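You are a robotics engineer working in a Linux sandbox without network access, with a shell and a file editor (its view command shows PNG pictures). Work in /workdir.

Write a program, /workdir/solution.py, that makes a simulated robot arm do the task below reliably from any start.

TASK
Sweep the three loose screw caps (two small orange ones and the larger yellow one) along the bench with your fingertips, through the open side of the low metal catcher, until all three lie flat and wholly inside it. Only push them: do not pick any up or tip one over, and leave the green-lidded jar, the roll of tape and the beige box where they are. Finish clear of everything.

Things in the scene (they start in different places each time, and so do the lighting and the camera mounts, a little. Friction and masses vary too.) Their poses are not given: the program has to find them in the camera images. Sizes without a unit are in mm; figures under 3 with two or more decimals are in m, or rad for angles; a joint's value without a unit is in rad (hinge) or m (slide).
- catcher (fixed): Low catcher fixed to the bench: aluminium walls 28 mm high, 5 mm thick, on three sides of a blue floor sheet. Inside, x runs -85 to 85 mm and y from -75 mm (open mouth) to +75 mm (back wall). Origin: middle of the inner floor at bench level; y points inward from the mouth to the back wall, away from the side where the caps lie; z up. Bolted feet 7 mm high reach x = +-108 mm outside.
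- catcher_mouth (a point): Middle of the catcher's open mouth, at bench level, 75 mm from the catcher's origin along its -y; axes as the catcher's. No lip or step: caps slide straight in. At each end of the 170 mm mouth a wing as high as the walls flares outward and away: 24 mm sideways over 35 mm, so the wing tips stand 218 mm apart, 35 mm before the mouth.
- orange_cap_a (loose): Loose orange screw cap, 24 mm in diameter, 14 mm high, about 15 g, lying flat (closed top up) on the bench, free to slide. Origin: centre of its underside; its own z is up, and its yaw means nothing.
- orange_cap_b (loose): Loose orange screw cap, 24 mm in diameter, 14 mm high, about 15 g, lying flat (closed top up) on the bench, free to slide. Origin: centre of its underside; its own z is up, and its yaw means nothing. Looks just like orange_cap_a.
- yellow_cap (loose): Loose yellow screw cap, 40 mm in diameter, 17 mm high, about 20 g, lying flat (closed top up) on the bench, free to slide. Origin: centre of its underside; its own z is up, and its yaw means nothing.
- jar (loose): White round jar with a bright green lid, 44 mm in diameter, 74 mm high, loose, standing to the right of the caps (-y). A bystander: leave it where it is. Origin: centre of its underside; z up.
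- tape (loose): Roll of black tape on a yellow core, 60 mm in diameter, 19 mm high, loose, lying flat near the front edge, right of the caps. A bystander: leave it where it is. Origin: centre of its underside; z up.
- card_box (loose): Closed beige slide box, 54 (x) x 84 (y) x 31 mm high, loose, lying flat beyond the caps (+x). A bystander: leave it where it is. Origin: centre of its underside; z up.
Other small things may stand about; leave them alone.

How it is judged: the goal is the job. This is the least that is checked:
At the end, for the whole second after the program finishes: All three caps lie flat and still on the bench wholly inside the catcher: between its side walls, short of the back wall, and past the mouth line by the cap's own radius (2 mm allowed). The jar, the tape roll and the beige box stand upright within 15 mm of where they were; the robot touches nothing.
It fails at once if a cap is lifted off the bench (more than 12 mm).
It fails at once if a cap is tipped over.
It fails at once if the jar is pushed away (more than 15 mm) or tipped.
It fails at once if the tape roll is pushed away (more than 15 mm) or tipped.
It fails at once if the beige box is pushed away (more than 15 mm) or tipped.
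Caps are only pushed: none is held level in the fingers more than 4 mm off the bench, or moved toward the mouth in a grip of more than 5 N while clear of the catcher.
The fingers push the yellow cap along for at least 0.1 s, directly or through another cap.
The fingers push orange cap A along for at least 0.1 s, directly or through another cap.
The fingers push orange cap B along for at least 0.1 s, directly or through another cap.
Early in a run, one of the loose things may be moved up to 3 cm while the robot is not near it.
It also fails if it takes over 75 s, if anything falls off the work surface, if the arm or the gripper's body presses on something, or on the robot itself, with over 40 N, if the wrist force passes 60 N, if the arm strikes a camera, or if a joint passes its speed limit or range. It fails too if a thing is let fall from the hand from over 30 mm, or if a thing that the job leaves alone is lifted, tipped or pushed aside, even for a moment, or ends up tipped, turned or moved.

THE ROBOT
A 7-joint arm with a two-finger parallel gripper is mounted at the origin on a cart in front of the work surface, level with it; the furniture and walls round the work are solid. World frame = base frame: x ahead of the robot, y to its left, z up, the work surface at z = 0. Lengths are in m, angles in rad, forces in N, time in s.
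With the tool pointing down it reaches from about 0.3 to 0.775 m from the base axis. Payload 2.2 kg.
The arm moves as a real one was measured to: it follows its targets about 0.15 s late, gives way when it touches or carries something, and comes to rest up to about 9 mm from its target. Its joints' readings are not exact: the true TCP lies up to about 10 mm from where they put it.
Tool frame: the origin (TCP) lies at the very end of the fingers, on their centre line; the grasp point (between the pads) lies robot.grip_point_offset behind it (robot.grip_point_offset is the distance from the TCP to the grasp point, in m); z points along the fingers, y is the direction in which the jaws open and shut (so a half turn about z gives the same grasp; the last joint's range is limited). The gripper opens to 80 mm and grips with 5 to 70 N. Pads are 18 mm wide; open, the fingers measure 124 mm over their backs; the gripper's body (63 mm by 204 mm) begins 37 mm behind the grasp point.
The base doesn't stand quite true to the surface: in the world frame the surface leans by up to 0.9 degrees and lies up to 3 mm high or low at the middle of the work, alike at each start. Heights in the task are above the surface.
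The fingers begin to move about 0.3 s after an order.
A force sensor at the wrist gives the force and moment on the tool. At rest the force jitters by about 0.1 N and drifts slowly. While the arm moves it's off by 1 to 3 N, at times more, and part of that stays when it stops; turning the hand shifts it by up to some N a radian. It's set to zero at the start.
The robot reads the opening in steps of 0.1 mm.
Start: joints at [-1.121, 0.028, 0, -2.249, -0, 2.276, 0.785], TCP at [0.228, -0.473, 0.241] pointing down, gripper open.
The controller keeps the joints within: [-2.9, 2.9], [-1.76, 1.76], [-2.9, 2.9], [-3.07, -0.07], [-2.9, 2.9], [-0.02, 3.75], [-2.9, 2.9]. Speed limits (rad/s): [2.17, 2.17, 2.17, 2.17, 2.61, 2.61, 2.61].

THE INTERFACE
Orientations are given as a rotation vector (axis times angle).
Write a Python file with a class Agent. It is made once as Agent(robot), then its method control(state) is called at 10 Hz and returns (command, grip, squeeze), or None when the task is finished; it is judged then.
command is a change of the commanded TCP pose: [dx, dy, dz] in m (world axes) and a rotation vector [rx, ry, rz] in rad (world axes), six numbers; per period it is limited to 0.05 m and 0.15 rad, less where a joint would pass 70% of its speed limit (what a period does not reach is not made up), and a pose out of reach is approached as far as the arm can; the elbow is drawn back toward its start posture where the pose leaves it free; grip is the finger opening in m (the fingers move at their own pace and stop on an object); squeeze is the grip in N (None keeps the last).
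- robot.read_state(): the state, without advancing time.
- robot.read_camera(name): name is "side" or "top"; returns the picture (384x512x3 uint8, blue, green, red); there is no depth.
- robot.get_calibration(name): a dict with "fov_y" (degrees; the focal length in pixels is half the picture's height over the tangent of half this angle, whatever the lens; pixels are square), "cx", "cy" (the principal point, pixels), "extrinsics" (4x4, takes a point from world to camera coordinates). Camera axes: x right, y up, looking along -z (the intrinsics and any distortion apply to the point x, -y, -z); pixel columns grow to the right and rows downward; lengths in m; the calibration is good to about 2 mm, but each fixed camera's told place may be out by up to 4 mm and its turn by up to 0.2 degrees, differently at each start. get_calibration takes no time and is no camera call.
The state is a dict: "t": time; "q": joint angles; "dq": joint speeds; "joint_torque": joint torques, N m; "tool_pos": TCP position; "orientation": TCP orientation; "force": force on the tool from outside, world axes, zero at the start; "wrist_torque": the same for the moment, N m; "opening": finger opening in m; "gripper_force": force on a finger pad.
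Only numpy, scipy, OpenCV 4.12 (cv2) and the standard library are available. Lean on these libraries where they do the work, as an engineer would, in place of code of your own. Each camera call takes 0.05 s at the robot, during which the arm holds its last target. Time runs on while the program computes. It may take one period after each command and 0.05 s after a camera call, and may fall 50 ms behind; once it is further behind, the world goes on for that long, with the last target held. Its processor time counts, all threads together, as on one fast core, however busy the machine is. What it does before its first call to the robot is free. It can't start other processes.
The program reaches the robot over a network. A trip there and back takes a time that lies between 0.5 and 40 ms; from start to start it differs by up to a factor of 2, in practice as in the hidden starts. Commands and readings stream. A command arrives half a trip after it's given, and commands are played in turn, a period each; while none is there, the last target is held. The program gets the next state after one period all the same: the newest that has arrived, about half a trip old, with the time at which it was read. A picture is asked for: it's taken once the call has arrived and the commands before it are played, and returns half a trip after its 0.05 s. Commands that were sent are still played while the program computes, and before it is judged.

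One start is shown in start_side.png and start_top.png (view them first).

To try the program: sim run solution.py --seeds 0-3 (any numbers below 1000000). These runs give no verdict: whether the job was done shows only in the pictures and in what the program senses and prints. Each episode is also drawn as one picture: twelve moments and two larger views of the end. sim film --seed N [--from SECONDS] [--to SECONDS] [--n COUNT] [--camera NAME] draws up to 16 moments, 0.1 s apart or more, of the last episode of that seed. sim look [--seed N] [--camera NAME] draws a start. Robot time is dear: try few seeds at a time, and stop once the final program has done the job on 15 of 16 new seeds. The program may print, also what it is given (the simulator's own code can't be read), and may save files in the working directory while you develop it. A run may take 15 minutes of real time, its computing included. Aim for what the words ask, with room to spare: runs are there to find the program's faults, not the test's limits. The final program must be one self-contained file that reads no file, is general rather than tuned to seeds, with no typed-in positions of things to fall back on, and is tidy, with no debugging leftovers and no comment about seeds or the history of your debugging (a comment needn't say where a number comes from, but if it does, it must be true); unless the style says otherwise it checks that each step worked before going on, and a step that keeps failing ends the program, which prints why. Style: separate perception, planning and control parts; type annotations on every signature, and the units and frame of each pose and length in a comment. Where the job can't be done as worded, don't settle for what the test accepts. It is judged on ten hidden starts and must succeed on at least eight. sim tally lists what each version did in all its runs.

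View /workdir/start_side.png

View /workdir/start_top.png

```bash
cd /workdir; ls -la; sim --help; python3 -V; nproc
```

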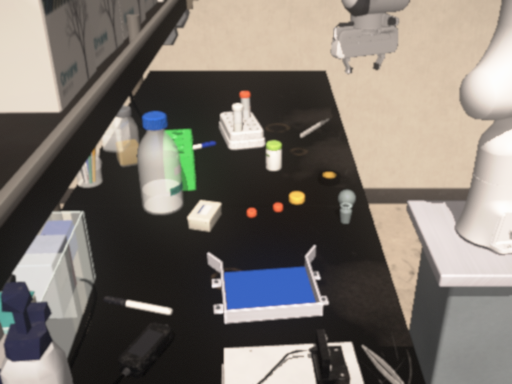

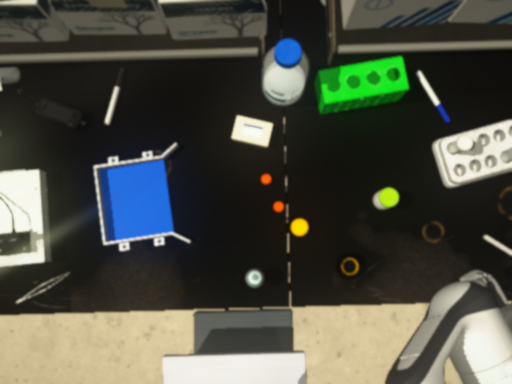

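```text
total 452
drwxr-xr-x  3 agent agent   4096 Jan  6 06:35 .
drwxr-xr-x 23 root  root    4096 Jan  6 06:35 ..
drwxr-xr-x  2 agent agent   4096 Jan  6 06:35 pics
-rw-r--r--  1 agent agent 224928 Jan  1  1970 start_side.png
-rw-r--r--  1 agent agent 221402 Jan  1  1970 start_top.png
usage: sim [-h] {run,look,film,tally} ...

positional arguments:
  {run,look,film,tally}

options:
  -h, --help            show this help message and exit
Python 3.13.15
4
```

```bash
cd /workdir; sim run --help; sim look --help; sim film --help; for s in 0 1 2 3 4 5; do sim look --seed $s --camera top; done; ls pics
```

```text
usage: sim run [-h] [--seeds SEEDS] [--film] program

positional arguments:
  program

options:
  -h, --help     show this help message and exit
  --seeds SEEDS
  --film
usage: sim look [-h] [--seed SEED] [--camera CAMERA]

options:
  -h, --help       show this help message and exit
  --seed SEED
  --camera CAMERA
usage: sim film [-h] [--seed SEED] [--from START] [--to STOP] [--n N]
                [--camera CAMERA]

options:
  -h, --help       show this help message and exit
  --seed SEED
  --from START
  --to STOP
  --n N
  --camera CAMERA
picture: /workdir/pics/look_1.png
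picture: /workdir/pics/look_2.png
picture: /workdir/pics/look_3.png
picture: /workdir/pics/look_4.png
picture: /workdir/pics/look_5.png
picture: /workdir/pics/look_6.png
look_1.png
look_2.png
look_3.png
look_4.png
look_5.png
look_6.png
```

```bash
cd /workdir; for s in 6 7 8 9 10 11; do sim look --seed $s --camera top; done; python3 -c "
import cv2,numpy as np
im=[cv2.imread(f'pics/look_{i}.png') for i in range(1,13)]
print(im[0].shape)
cv2.imwrite('m.png',np.vstack([np.hstack(im[i:i+3]) for i in (0,3,6,9)]))"
```

View /workdir/m.png

```text
picture: /workdir/pics/look_7.png
picture: /workdir/pics/look_8.png
picture: /workdir/pics/look_9.png
picture: /workdir/pics/look_10.png
picture: /workdir/pics/look_11.png
picture: /workdir/pics/look_12.png
(384, 512, 3)
```

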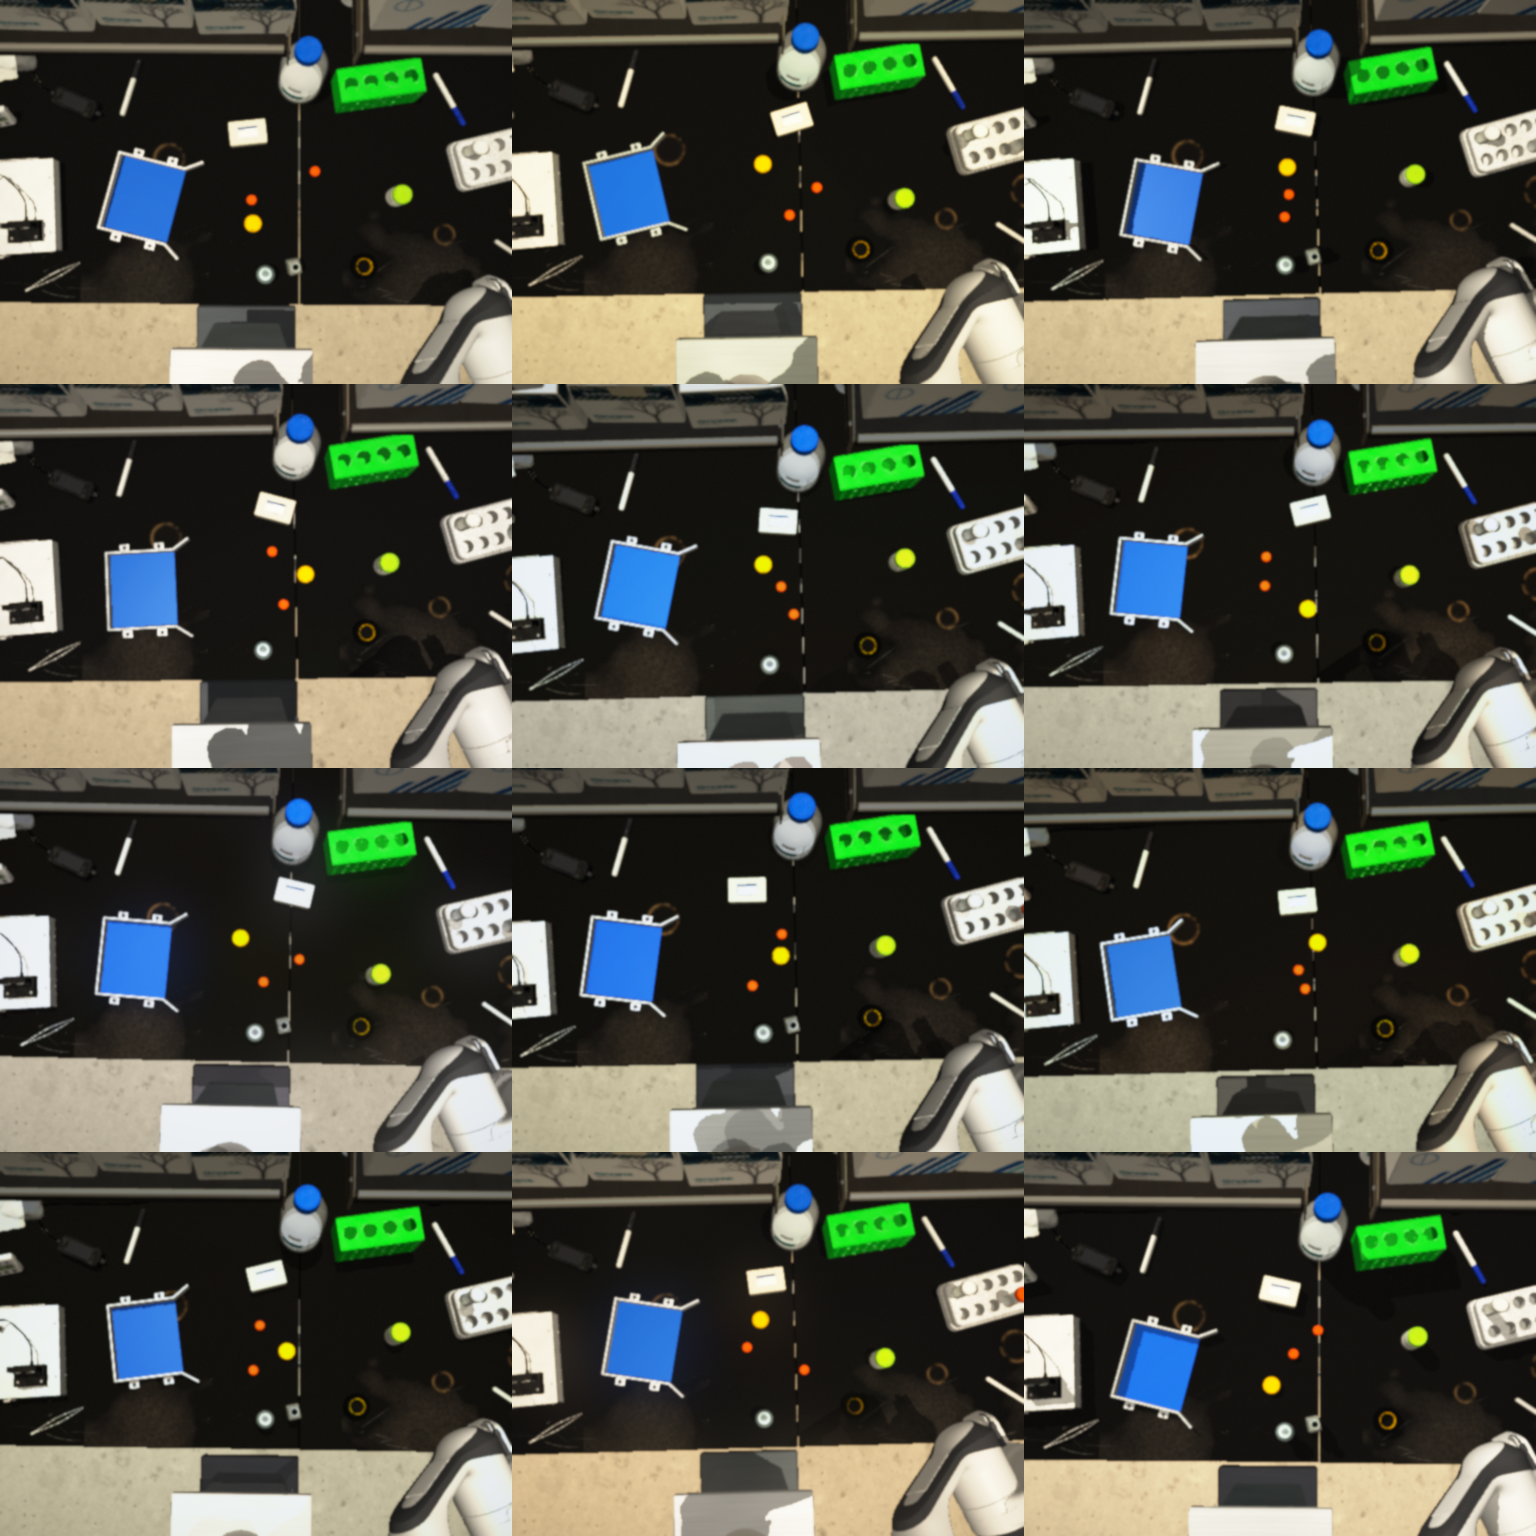

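```bash
cd /workdir; mkdir -p dev data; cat > dev/p0.py <<'E'
import numpy as np, cv2, pickle, time
class Agent:
    def __init__(s, robot): s.r=robot
    def control(s, st):
        r=s.r
        d={n:(r.get_calibration(n), r.read_camera(n)) for n in ('top','side')}
        for n in d: print(n,d[n][0])
        print(st, r.grip_point_offset, [a for a in dir(r) if a[0]!='_'])
        pickle.dump(d,open(f'/workdir/data/s_{time.time_ns()}.pkl','wb'))
        return None
E
sim run dev/p0.py --seeds 0-0; ls data
```

```bash
cd /workdir; for s in 0 1 2 3 4 5 6 7 8 9 10 11; do sim look --seed $s --camera side; done >/dev/null; ls pics; python3 -c "
import cv2,numpy as np
im=[cv2.resize(cv2.imread(f'pics/look_{i}.png')[100:340,140:420],None,fx=2,fy=2,interpolation=cv2.INTER_CUBIC) for i in range(13,25)]
cv2.imwrite('m.png',np.vstack([np.hstack(im[i:i+3]) for i in (0,3,6,9)]))"
```

View /workdir/m.png

```text
seed 0: ran (1.43 s)
  peaks (forces smoothed over 0.04 s; joint_speed as a share of its limit): {'wrist_N': 0.08, 'joint_speed': 0.0}
  printed:
    top {'fov_y': 36.1008003742691, 'cx': 255.2217792037977, 'cy': 192.9405331276128, 'extrinsics': array([[ 0.00404499, -0.99993904,  0.01027397, -0.03109993],
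           [ 0.99483339,  0.00506613,  0.10139461, -0.50167748],
           [-0.10144048,  0.00981075,  0.99479323, -1.2993526 ],
           [ 0.        ,  0.        ,  0.        ,  1.        ]])}
    side {'fov_y': 37.33914707709079, 'cx': 269.8237718786203, 'cy': 202.92223106953682, 'extrinsics': array([[-0.99976322,  0.00611878, -0.02088237,  0.48383335],
           [-0.02126934, -0.4774916 ,  0.87837884, -0.05111912],
           [-0.00459655,  0.87861501,  0.47750868, -1.29631313],
           [ 0.        ,  0.        ,  0.        ,  1.        ]])}
    {'t': 0.0, 'q': array([-1.12110502e+00,  2.73549863e-02,  1.28873780e-04, -2.24923822e+00,
           -9.44335217e-08,  2.27604460e+00,  7.85409656e-01]), 'dq': array([-0.00062597, -0.00042505, -0.00049592,  0.00016838,  0.00056156,
            0.00093774, -0.00020977]), 'joint_torque': array([ -0.11539604, -29.2874082 ,  -0.05211449,  20.88614373,
             0.46931104,   2.29868566,   0.0630463 ]), 'tool_pos': array([ 0.22817009, -0.47256426,  0.24108939]), 'orientation': array([-2.66065552e+00,  1.66992975e+00,  7.26950312e-04]), 'force': array([0., 0., 0.]), 'wrist_torque': array([-0.00173005, -0.00111906, -0.00260228]), 'gripper_force': 0.0, 'opening': 0.08052} 0.0088 ['IKError', 'get_calibration', 'grip_point_offset', 'read_camera', 'read_state']
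1 run
s_1799217497929811330.pkl
```

```text
look_1.png
look_10.png
look_11.png
look_12.png
look_13.png
look_14.png
look_15.png
look_16.png
look_17.png
look_18.png
look_19.png
look_2.png
look_20.png
look_21.png
look_22.png
look_23.png
look_24.png
look_3.png
look_4.png
look_5.png
look_6.png
look_7.png
look_8.png
look_9.png
```

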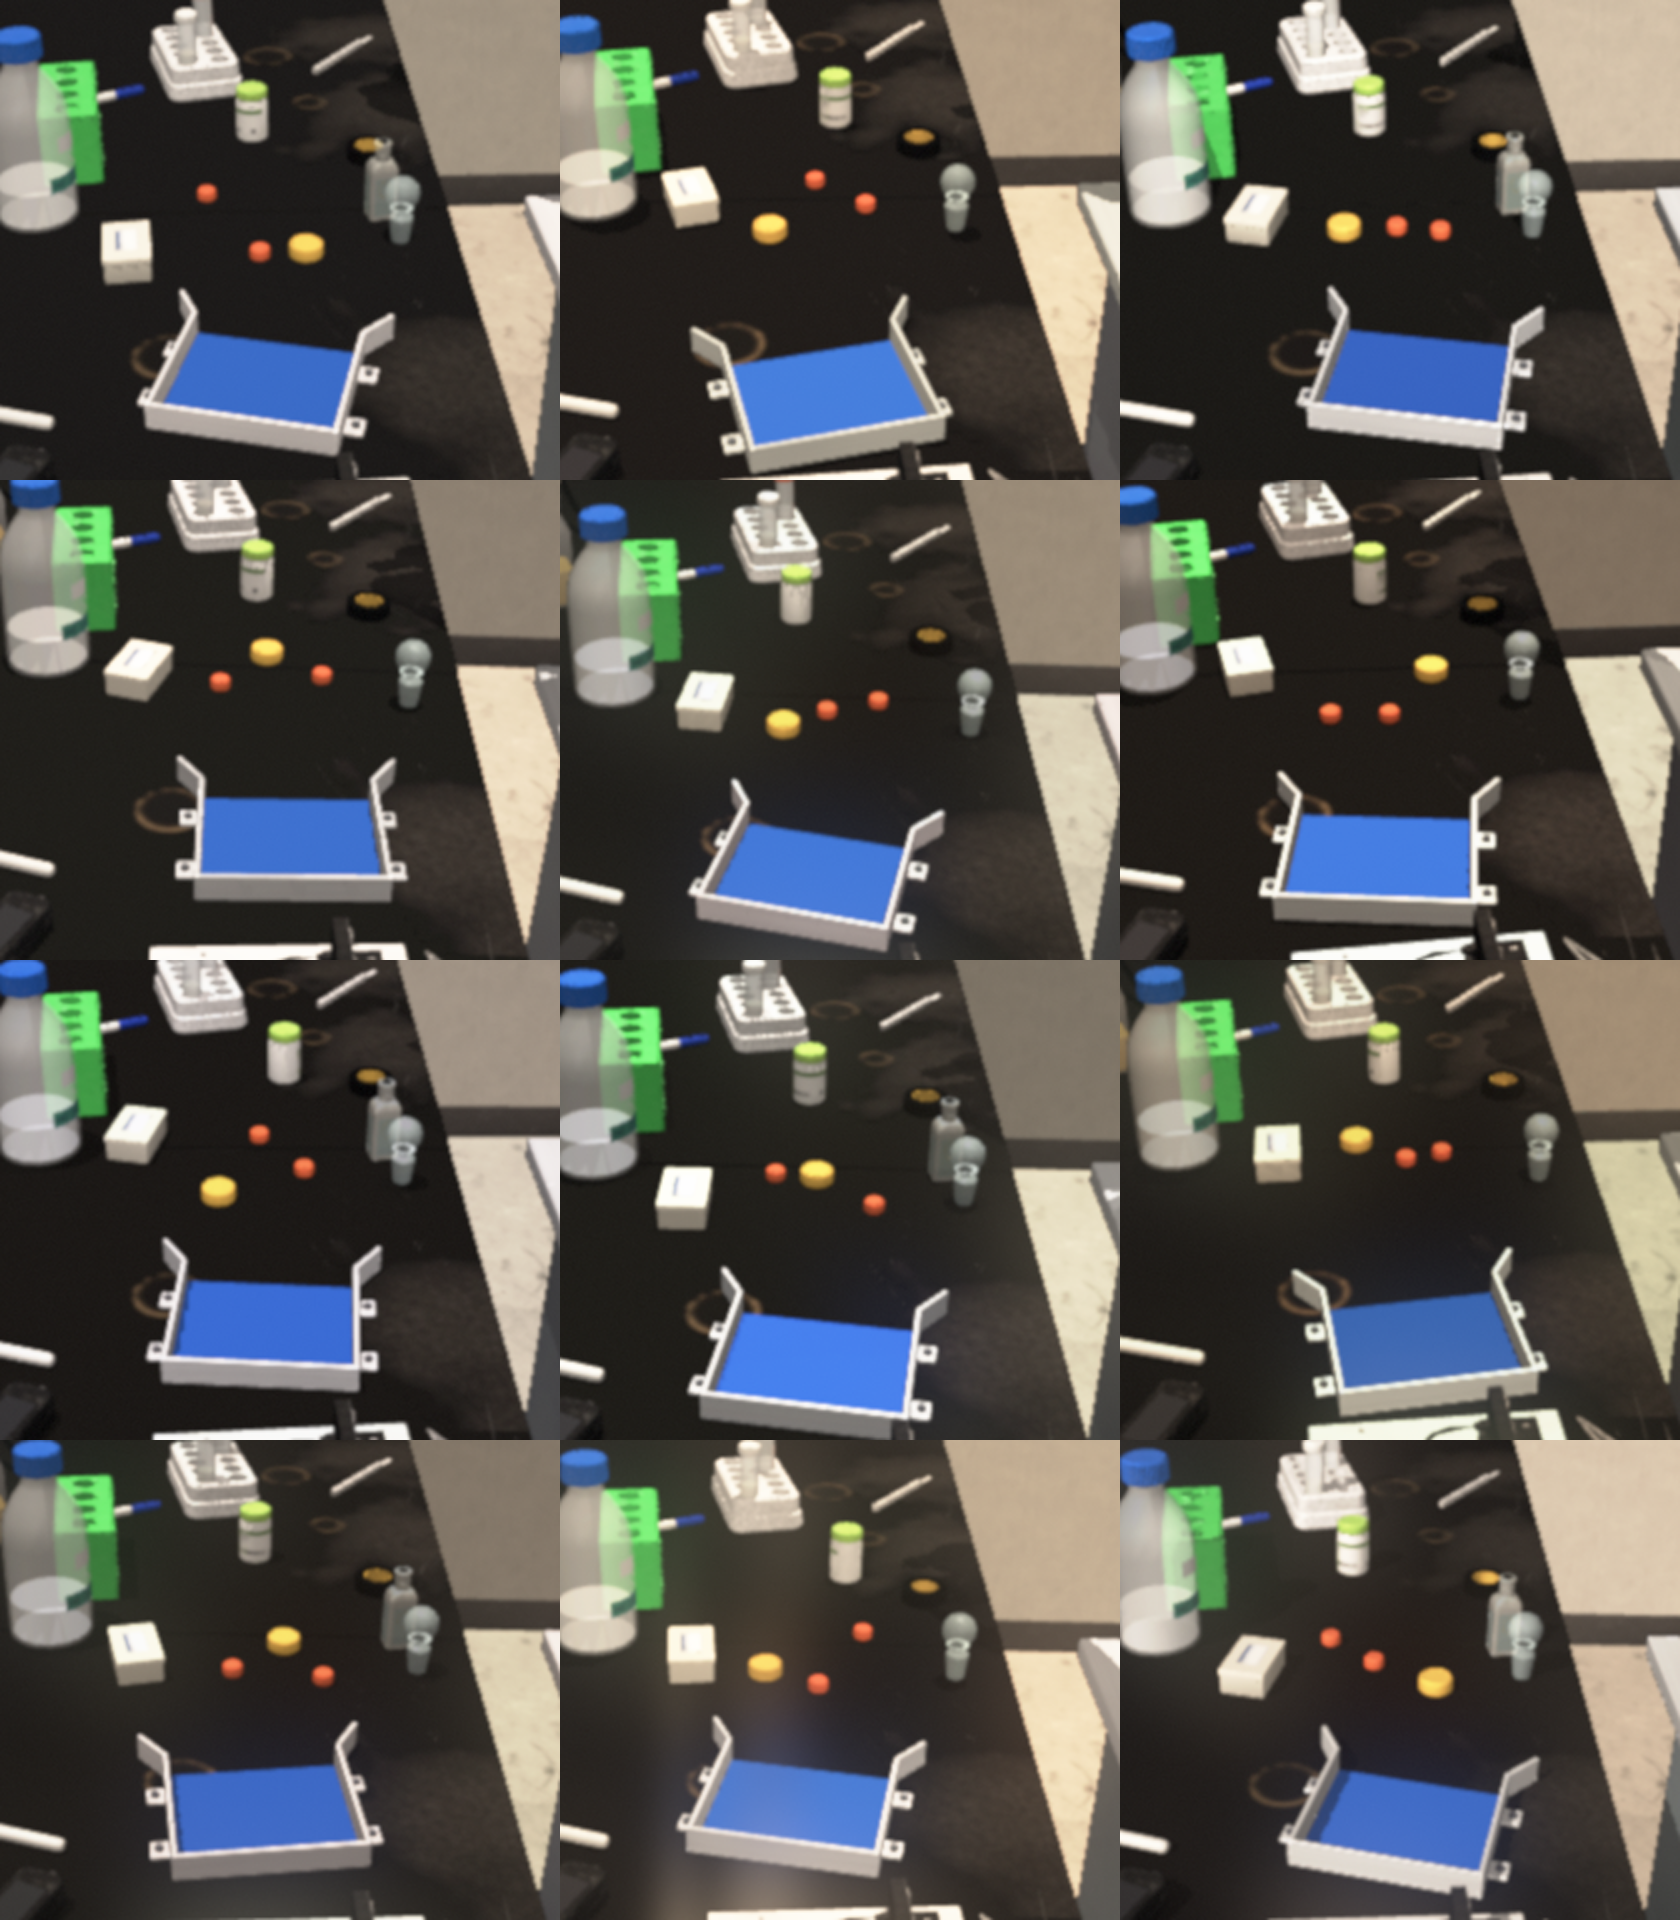

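```bash
cd /workdir; mv data/s_*.pkl data/start_0.pkl; sed -i "/print/d" dev/p0.py; for s in $(seq 1 15); do sim run dev/p0.py --seeds $s-$s | head -1; mv data/s_*.pkl data/start_$s.pkl; done; ls pics | tail -3
cat > dev/g.py <<'E'
import numpy as np, cv2, pickle
class Cam:
    def __init__(s,c):
        s.f=192/np.tan(np.radians(c['fov_y'])/2); s.c=np.array([c['cx'],c['cy']]); E=np.array(c['extrinsics'])
        F=np.diag([1,-1,-1.]); s.R=F@E[:3,:3]; s.t=F@E[:3,3]; s.o=-s.R.T@s.t
    def proj(s,p):
        q=np.asarray(p)@s.R.T+s.t; return q[...,:2]/q[...,2:]*s.f+s.c
    def ray(s,uv):
        d=np.r_[(np.asarray(uv)-s.c)/s.f,1]@s.R; return d/np.linalg.norm(d)
    def plane(s,uv,z):
        d=s.ray(uv); return s.o+d*(z-s.o[2])/d[2]
def ortho(cam,img,z,x0=.2,x1=.85,y0=-.4,y1=.5,res=.001):
    X,Y=np.meshgrid(np.arange(x1,x0,-res),np.arange(y1,y0,-res),indexing='ij')
    uv=cam.proj(np.stack([X,Y,X*0+z],-1)).astype(np.float32)
    return cv2.remap(img,uv[...,0],uv[...,1],cv2.INTER_CUBIC)
E
cd dev; python3 -c "
from g import *
d=pickle.load(open('../data/start_0.pkl','rb'))
o=[]
for n in d:
    c=Cam(d[n][0]); print(n,c.o,c.f); im=ortho(c,d[n][1],0)
    for x in np.arange(.2,.85,.1): cv2.putText(im,'%.1f'%x,(0,int((.85-x)*1000)),0,.4,(0,255,255)); im[int((.85-x)*1000)-1,::4]=(0,255,255)
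    for y in np.arange(-.3,.5,.1): cv2.putText(im,'%.1f'%y,(int((.5-y)*1000),10),0,.4,(0,255,255)); im[::4,int((.5-y)*1000)]=(0,255,255)
    o.append(im)
cv2.imwrite('../m.png',np.vstack(o))"
```

View /workdir/m.png

```text
seed 1: ran (1.46 s)
seed 2: ran (1.45 s)
seed 3: ran (1.46 s)
seed 4: ran (1.44 s)
seed 5: ran (1.46 s)
seed 6: ran (1.44 s)
seed 7: ran (1.44 s)
seed 8: ran (1.44 s)
seed 9: ran (1.43 s)
seed 10: ran (1.44 s)
seed 11: ran (1.45 s)
seed 12: ran (1.43 s)
seed 13: ran (1.46 s)
seed 14: ran (1.45 s)
seed 15: ran (1.44 s)
look_7.png
look_8.png
look_9.png
top [ 0.36740435 -0.01580885  1.34377409] 589.1513472619862
side [0.47667296 1.11159075 0.67400631] 568.2330235953128
```

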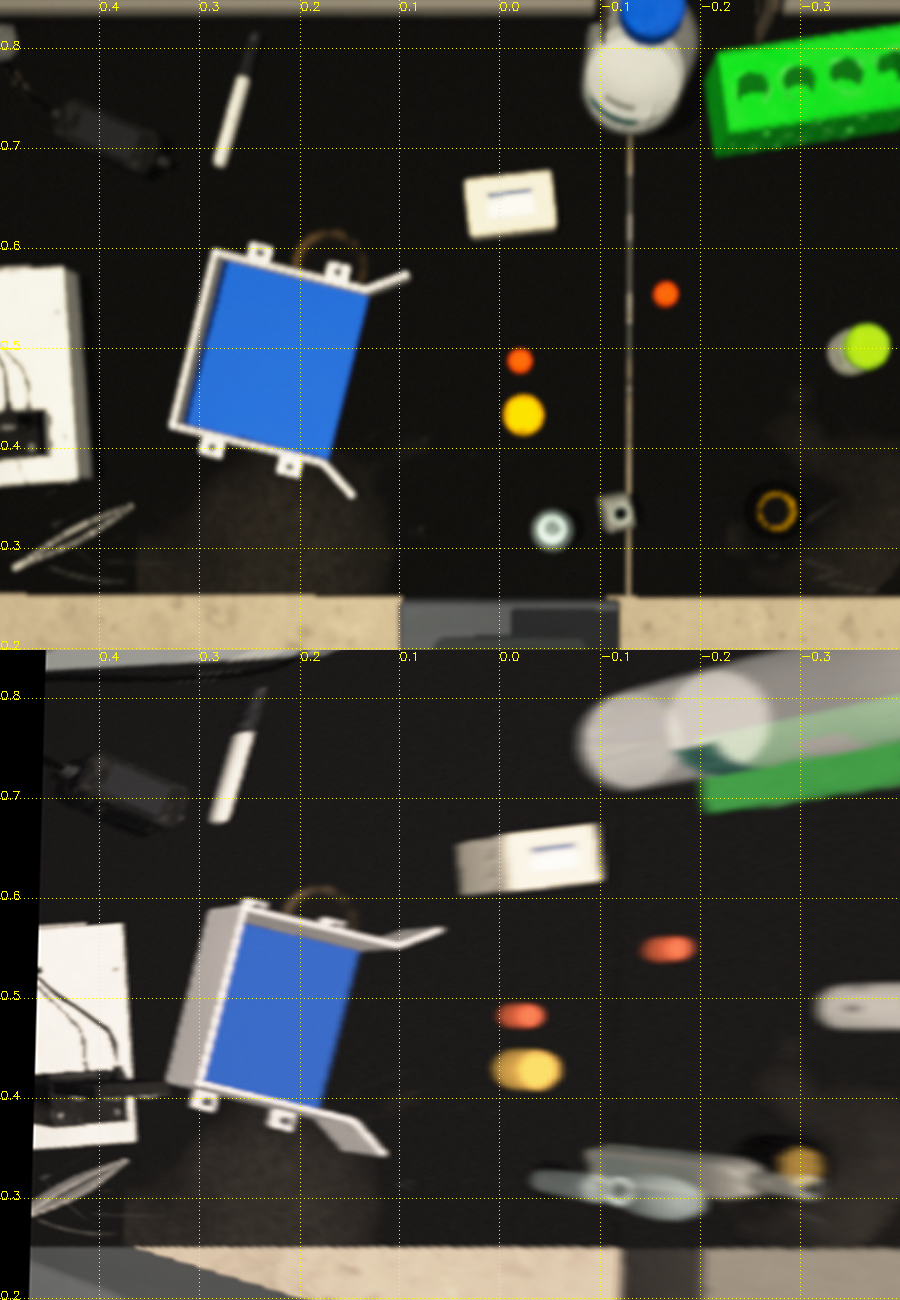

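```bash
cd /workdir/dev; cat > st.py <<'E'
from g import *
np.set_printoptions(precision=3,suppress=True,linewidth=200)
ims=[]
for s in range(16):
    d=pickle.load(open(f'../data/start_{s}.pkl','rb'))
    c=Cam(d['top'][0]); im=d['top'][1]
    hsv=cv2.cvtColor(im,cv2.COLOR_BGR2HSV)
    m=((hsv[...,2]>90)).astype(np.uint8); m=cv2.morphologyEx(m,cv2.MORPH_OPEN,np.ones((3,3)))
    n,l,stt,ce=cv2.connectedComponentsWithStats(m)
    print('seed',s,c.o,Cam(d['side'][0]).o, 'bench',np.median(im[150:250,200:240].reshape(-1,3),0))
    for i in range(1,n):
        p=c.plane(ce[i],.014)
        if .27<p[0]<.7 and -.42<p[1]<.33 and stt[i,4]>25: print('   ',p[:2],stt[i,4],np.median(hsv[l==i],0))
    ims.append(cv2.convertScaleAbs(ortho(c,im,0.01,.25,.72,-.42,.35,.0016),alpha=1.8))
cv2.imwrite('../m.png',np.vstack([np.hstack(ims[i:i+4]) for i in range(0,16,4)]))
E
python3 st.py
cat > p1.py <<'E'
import numpy as np, cv2, pickle, time
from scipy.spatial.transform import Rotation as R
def rot(yaw,tilt=0): return R.from_euler('z',yaw)*R.from_euler('y',tilt)*R.from_euler('x',np.pi)
class Agent:
    def __init__(s, robot): s.r=robot; s.g=s.run(); s.log=[]; s.pics=[]; s.grip=.018
    def control(s, st):
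        s.st=st
        if not s.log: s.p=st['tool_pos'].copy(); s.R=R.from_rotvec(st['orientation'])
        s.log.append(dict(st,cmd=s.p.copy(),cr=s.R.as_rotvec()))
        try: return next(s.g)
        except StopIteration:
            pickle.dump((s.log,s.pics,{n:s.r.get_calibration(n) for n in('top','side')}),open('/workdir/data/p1.pkl','wb')); return None
    def step(s,p,Rr):
        d=np.r_[p-s.p,(Rr*s.R.inv()).as_rotvec()]; s.p=np.array(p); s.R=Rr
        return d,s.grip,10
    def go(s,p,Rr,T):
        p0=s.p.copy(); R0=s.R; w=(Rr*R0.inv()).as_rotvec(); n=int(T*10)
        for i in range(1,n+1):
            u=(1-np.cos(np.pi*i/n))/2
            yield s.step(p0+u*(np.array(p)-p0),R.from_rotvec(w*u)*R0)
    def wait(s,T):
        for i in range(int(T*10)): yield s.step(s.p,s.R)
    def pic(s,tag): s.pics.append((tag,s.st,{n:s.r.read_camera(n) for n in('top','side')}))
    def touch(s):
        f0=s.st['force'][2]
        while s.st['force'][2]-f0<5 and s.p[2]>-.025: yield s.step(s.p+[0,0,-.0015],s.R)
        print('touch',s.st['t'],s.st['tool_pos'],s.p,s.st['force'])
    def run(s):
        s.pic('start')
        Y=-np.pi/2
        yield from s.go([.5,-.08,.2],rot(Y),2.5)
        yield from s.go([.5,-.08,.03],rot(Y),1.5)
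        yield from s.wait(1); s.pic('hover')
        yield from s.touch(); s.pic('touch')
        z=s.st['tool_pos'][2]
        yield from s.go([.5,-.08,z+.005],rot(Y),.3)
        yield from s.wait(1); s.pic('up')
        yield from s.go([.49,-.08,z+.005],rot(Y),.3)
        yield from s.wait(1)
        for i in range(50):
            yield s.step(s.p+[0,.006,0],s.R)
            if i%8==7: s.pic('push')
        yield from s.wait(1); s.pic('end')
        yield from s.go(s.p+[0,-.03,.015],rot(Y),.6)
        yield from s.wait(.5)
        yield from s.touch(); s.pic('touch2')
        yield from s.go([.5,.05,.1],rot(Y),1.5)
        yield from s.go([.5,.05,.04],rot(0),2)
        yield from s.wait(1); s.pic('yaw0')
        yield from s.go([.5,.05,.04],rot(0,-.6),1.5)
        yield from s.wait(1); s.pic('tilt')
E
cd ..; sim run dev/p1.py --seeds 0-0
```

View /workdir/m.png

```text
seed 0 [ 0.367 -0.016  1.344] [0.477 1.112 0.674] bench [14. 17. 18.]
    [ 0.643 -0.01 ] 1028 [ 24.  32. 246.]
    [0.489 0.226] 6491 [108. 206. 218.]
    [ 0.555 -0.164] 114 [  9.  244.  219.5]
    [ 0.5   -0.356] 467 [ 37. 222. 205.]
    [ 0.488 -0.02 ] 109 [ 10. 244. 232.]
    [ 0.435 -0.023] 287 [ 25. 255. 247.]
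    [ 0.338 -0.116] 186 [ 26.   41.  140.5]
    [ 0.339 -0.289] 35 [ 21. 255. 129.]
    [ 0.321 -0.051] 232 [ 58.   21.  185.5]
seed 1 [ 0.37  -0.027  1.341] [0.494 1.117 0.697] bench [14. 18. 20.]
    [ 0.641 -0.108] 1056 [ 26.  34. 252.]
    [0.478 0.267] 6517 [107. 214. 226.]
    [ 0.539 -0.039] 291 [ 26. 255. 249.]
    [ 0.483 -0.16 ] 112 [ 10. 247. 234.]
    [ 0.454 -0.353] 445 [ 34. 230. 227.]
    [ 0.422 -0.098] 115 [ 10. 247. 231.]
    [ 0.399 -0.124] 30 [ 20. 100. 124.]
    [ 0.315 -0.048] 241 [ 41.  35. 195.]
    [ 0.301 -0.123] 36 [ 20.   99.5 129. ]
seed 2 [ 0.354 -0.034  1.368] [0.499 1.111 0.692] bench [13. 16. 17.]
    [ 0.656 -0.083] 992 [ 25.  30. 249.]
    [0.47  0.227] 6108 [107. 181. 232.]
    [ 0.547 -0.061] 277 [ 25. 255. 244.]
    [ 0.52  -0.351] 440 [ 36. 225. 218.]
    [ 0.483 -0.063] 104 [ 10. 247. 230.]
    [ 0.432 -0.051] 106 [ 10. 246. 229.]
    [ 0.381 -0.128] 36 [ 20.   89.  122.5]
    [ 0.351 -0.278] 43 [ 21. 255. 137.]
    [ 0.34  -0.114] 163 [ 32.  38. 142.]
    [ 0.321 -0.049] 218 [ 52.   25.  186.5]
seed 3 [ 0.37  -0.034  1.363] [0.476 1.107 0.688] bench [16. 19. 20.]
    [ 0.645 -0.088] 1027 [ 23.  23. 248.]
    [0.458 0.22 ] 6291 [107. 181. 228.]
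    [ 0.543 -0.079] 108 [ 10.  242.  235.5]
    [ 0.511 -0.344] 431 [ 36. 217. 220.]
    [ 0.489 -0.154] 304 [ 25.  255.  246.5]
    [ 0.421 -0.104] 113 [ 10. 240. 235.]
    [ 0.373 -0.132] 39 [ 18.  82. 119.]
    [ 0.317 -0.055] 227 [ 75.  17. 189.]
seed 4 [ 0.371 -0.029  1.338] [0.483 1.119 0.697] bench [14. 18. 19.]
    [ 0.638 -0.08 ] 1035 [ 72.   6. 243.]
    [0.498 0.238] 6498 [105. 205. 240.]
    [ 0.541 -0.36 ] 447 [ 33. 217. 222.]
    [ 0.539 -0.043] 285 [ 30. 255. 234.]
    [ 0.487 -0.082] 108 [ 12. 234. 217.]
    [ 0.424 -0.108] 113 [ 12. 234. 209.]
    [ 0.313 -0.05 ] 242 [ 74.   17.  183.5]
seed 5 [ 0.345 -0.028  1.368] [0.506 1.107 0.682] bench [14. 18. 20.]
    [ 0.649 -0.119] 966 [ 56.   8. 244.]
    [0.494 0.254] 6219 [106. 203. 238.]
    [ 0.542 -0.015] 109 [ 12. 237. 218.]
    [ 0.492 -0.343] 376 [ 32. 219. 231.]
    [ 0.474 -0.01 ] 110 [ 12.  235.5 209. ]
    [ 0.42  -0.109] 281 [ 29. 255. 234.]
    [ 0.317 -0.052] 227 [ 57.  15. 187.]
seed 6 [ 0.354 -0.047  1.367] [0.48  1.105 0.697] bench [18. 22. 22.]
    [ 0.645 -0.137] 997 [102.   5. 241.]
    [0.482 0.228] 6275 [107. 200. 239.]
    [ 0.536 -0.015] 271 [ 29. 255. 231.]
    [ 0.489 -0.152] 106 [ 11.5 230.  210.5]
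    [ 0.46  -0.336] 404 [ 33.  209.  224.5]
    [ 0.436 -0.07 ] 106 [ 12.  230.5 215.5]
    [ 0.338 -0.119] 164 [ 42.5  14.  133. ]
    [ 0.319 -0.053] 224 [ 84.  14. 183.]
seed 7 [ 0.372 -0.017  1.337] [0.479 1.091 0.667] bench [13. 17. 18.]
    [ 0.644 -0.021] 1040 [ 38.  12. 244.]
    [0.487 0.26 ] 6644 [107. 210. 236.]
    [ 0.541 -0.098] 109 [ 11. 237. 215.]
    [ 0.512 -0.332] 369 [ 35. 224. 234.]
    [ 0.492 -0.095] 278 [ 29.  255.  236.5]
    [ 0.426 -0.03 ] 112 [ 11.  237.  219.5]
    [ 0.337 -0.117] 164 [ 39.   18.5 135.5]
    [ 0.319 -0.053] 228 [ 70.   18.  185.5]
seed 8 [ 0.344 -0.021  1.358] [0.506 1.121 0.69 ] bench [14. 18. 20.]
    [ 0.636 -0.096] 997 [ 46.  14. 244.]
    [0.47  0.263] 6392 [107. 194. 225.]
    [ 0.538 -0.14 ] 285 [ 29. 255. 233.]
    [ 0.503 -0.346] 439 [ 32. 227. 223.]
    [ 0.476 -0.094] 109 [ 12. 239. 222.]
    [ 0.432 -0.108] 110 [ 12.  238.  209.5]
    [ 0.317 -0.053] 232 [ 51.  19. 186.]
seed 9 [ 0.341 -0.034  1.364] [0.496 1.091 0.682] bench [13. 16. 18.]
    [ 0.657 -0.05 ] 978 [ 39.  12. 243.]
    [0.504 0.227] 6120 [107. 193. 227.]
    [ 0.54  -0.036] 105 [ 11. 238. 208.]
    [ 0.527 -0.359] 373 [ 35. 226. 234.]
    [ 0.481 -0.098] 271 [ 29. 255. 236.]
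    [ 0.436 -0.022] 107 [ 11. 239. 216.]
    [ 0.343 -0.115] 156 [ 38.5  22.  136. ]
    [ 0.325 -0.05 ] 218 [ 65.   16.  184.5]
seed 10 [ 0.357 -0.031  1.371] [0.491 1.13  0.672] bench [19. 21. 24.]
    [ 0.638 -0.064] 1006 [ 24.  35. 249.]
    [0.503 0.223] 6256 [107. 204. 219.]
    [ 0.547 -0.048] 280 [ 25.  255.  244.5]
    [ 0.483 -0.015] 111 [  9. 241. 227.]
    [ 0.448 -0.329] 420 [ 34.  224.5 226. ]
    [ 0.428 -0.146] 107 [ 10. 242. 228.]
    [ 0.318 -0.051] 225 [ 51.  21. 186.]
seed 11 [ 0.347 -0.03   1.338] [0.481 1.109 0.677] bench [15. 17. 20.]
    [ 0.632 -0.038] 1036 [ 25.  21. 251.]
    [ 0.608 -0.129] 30 [ 20.   45.5 141. ]
    [0.455 0.236] 6514 [107. 219. 239.]
    [ 0.54  -0.126] 132 [ 10.  242.  217.5]
    [ 0.528 -0.346] 470 [ 35.  219.  223.5]
    [ 0.488 -0.071] 111 [ 10. 245. 236.]
    [ 0.416 -0.022] 292 [ 26. 255. 250.]
    [ 0.354 -0.121] 311 [ 26.  42. 139.]
    [ 0.335 -0.295] 53 [ 21. 255. 143.]
    [ 0.314 -0.052] 240 [ 60.  19. 203.]
seed 12 [ 0.351 -0.036  1.37 ] [0.5   1.099 0.693] bench [13. 17. 18.]
    [ 0.652 -0.057] 976 [ 37.  15. 244.]
    [0.468 0.264] 6277 [107. 203. 233.]
    [ 0.547 -0.357] 382 [ 35. 222. 230.]
    [ 0.537 -0.126] 274 [ 29. 255. 235.]
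    [ 0.493 -0.03 ] 105 [ 11. 237. 216.]
    [ 0.425 -0.13 ] 109 [ 11. 234. 212.]
    [ 0.319 -0.049] 212 [ 74.   19.  182.5]
seed 13 [ 0.369 -0.043  1.346] [0.504 1.094 0.677] bench [18. 21. 23.]
    [ 0.635 -0.066] 1045 [ 25.  26. 247.]
    [0.5   0.257] 6470 [107. 207. 226.]
    [ 0.533 -0.348] 445 [ 36. 222. 217.]
    [ 0.538 -0.099] 113 [ 10. 235. 226.]
    [ 0.495 -0.012] 285 [ 26. 255. 245.]
    [ 0.422 -0.018] 112 [ 10. 240. 228.]
    [ 0.337 -0.116] 173 [ 30.  32. 139.]
    [ 0.319 -0.051] 231 [ 72.  20. 184.]
seed 14 [ 0.345 -0.034  1.338] [0.51  1.126 0.678] bench [14. 17. 20.]
    [ 0.634 -0.023] 1039 [ 24.  29. 250.]
    [0.493 0.234] 6444 [107. 216. 223.]
    [ 0.55  -0.352] 465 [ 35. 225. 213.]
    [ 0.546 -0.048] 292 [ 25.  255.  248.5]
    [ 0.482 -0.074] 115 [ 10. 247. 234.]
    [ 0.428 -0.078] 115 [ 10. 246. 232.]
    [ 0.381 -0.125] 39 [ 18.  93. 123.]
    [ 0.334 -0.113] 173 [ 25.  43. 147.]
    [ 0.316 -0.048] 226 [ 50.   22.  191.5]
seed 15 [ 0.348 -0.044  1.337] [0.509 1.094 0.692] bench [19. 21. 22.]
    [ 0.64  -0.065] 1024 [ 84.   5. 241.]
    [0.487 0.257] 6554 [106. 202. 246.]
    [ 0.544 -0.017] 112 [ 11.5 226.  214.5]
    [ 0.498 -0.329] 417 [ 31. 208. 227.]
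    [ 0.483 -0.012] 109 [ 12. 232. 210.]
    [ 0.427 -0.143] 301 [ 29. 255. 230.]
    [ 0.317 -0.05 ] 240 [ 68.   14.  177.5]
seed 0: ran (29.14 s, 0.06 s of it while the program computed)
  peaks (forces smoothed over 0.04 s; joint_speed as a share of its limit): {'wrist_N': 11.66, 'joint_speed': 0.42}
  printed:
    touch 7.5583 [ 0.49395902 -0.07912267  0.00152413] [ 0.5    -0.08   -0.0045] [-2.84461748 -0.3995832   9.24229356]
    touch 20.3667 [ 0.48473733  0.18635563 -0.00053581] [ 0.49        0.19       -0.00697587] [-2.25821605 -2.76590233  7.80102711]
seed 0 drawn, picture: /workdir/pics/film_17_0.png
1 run
```

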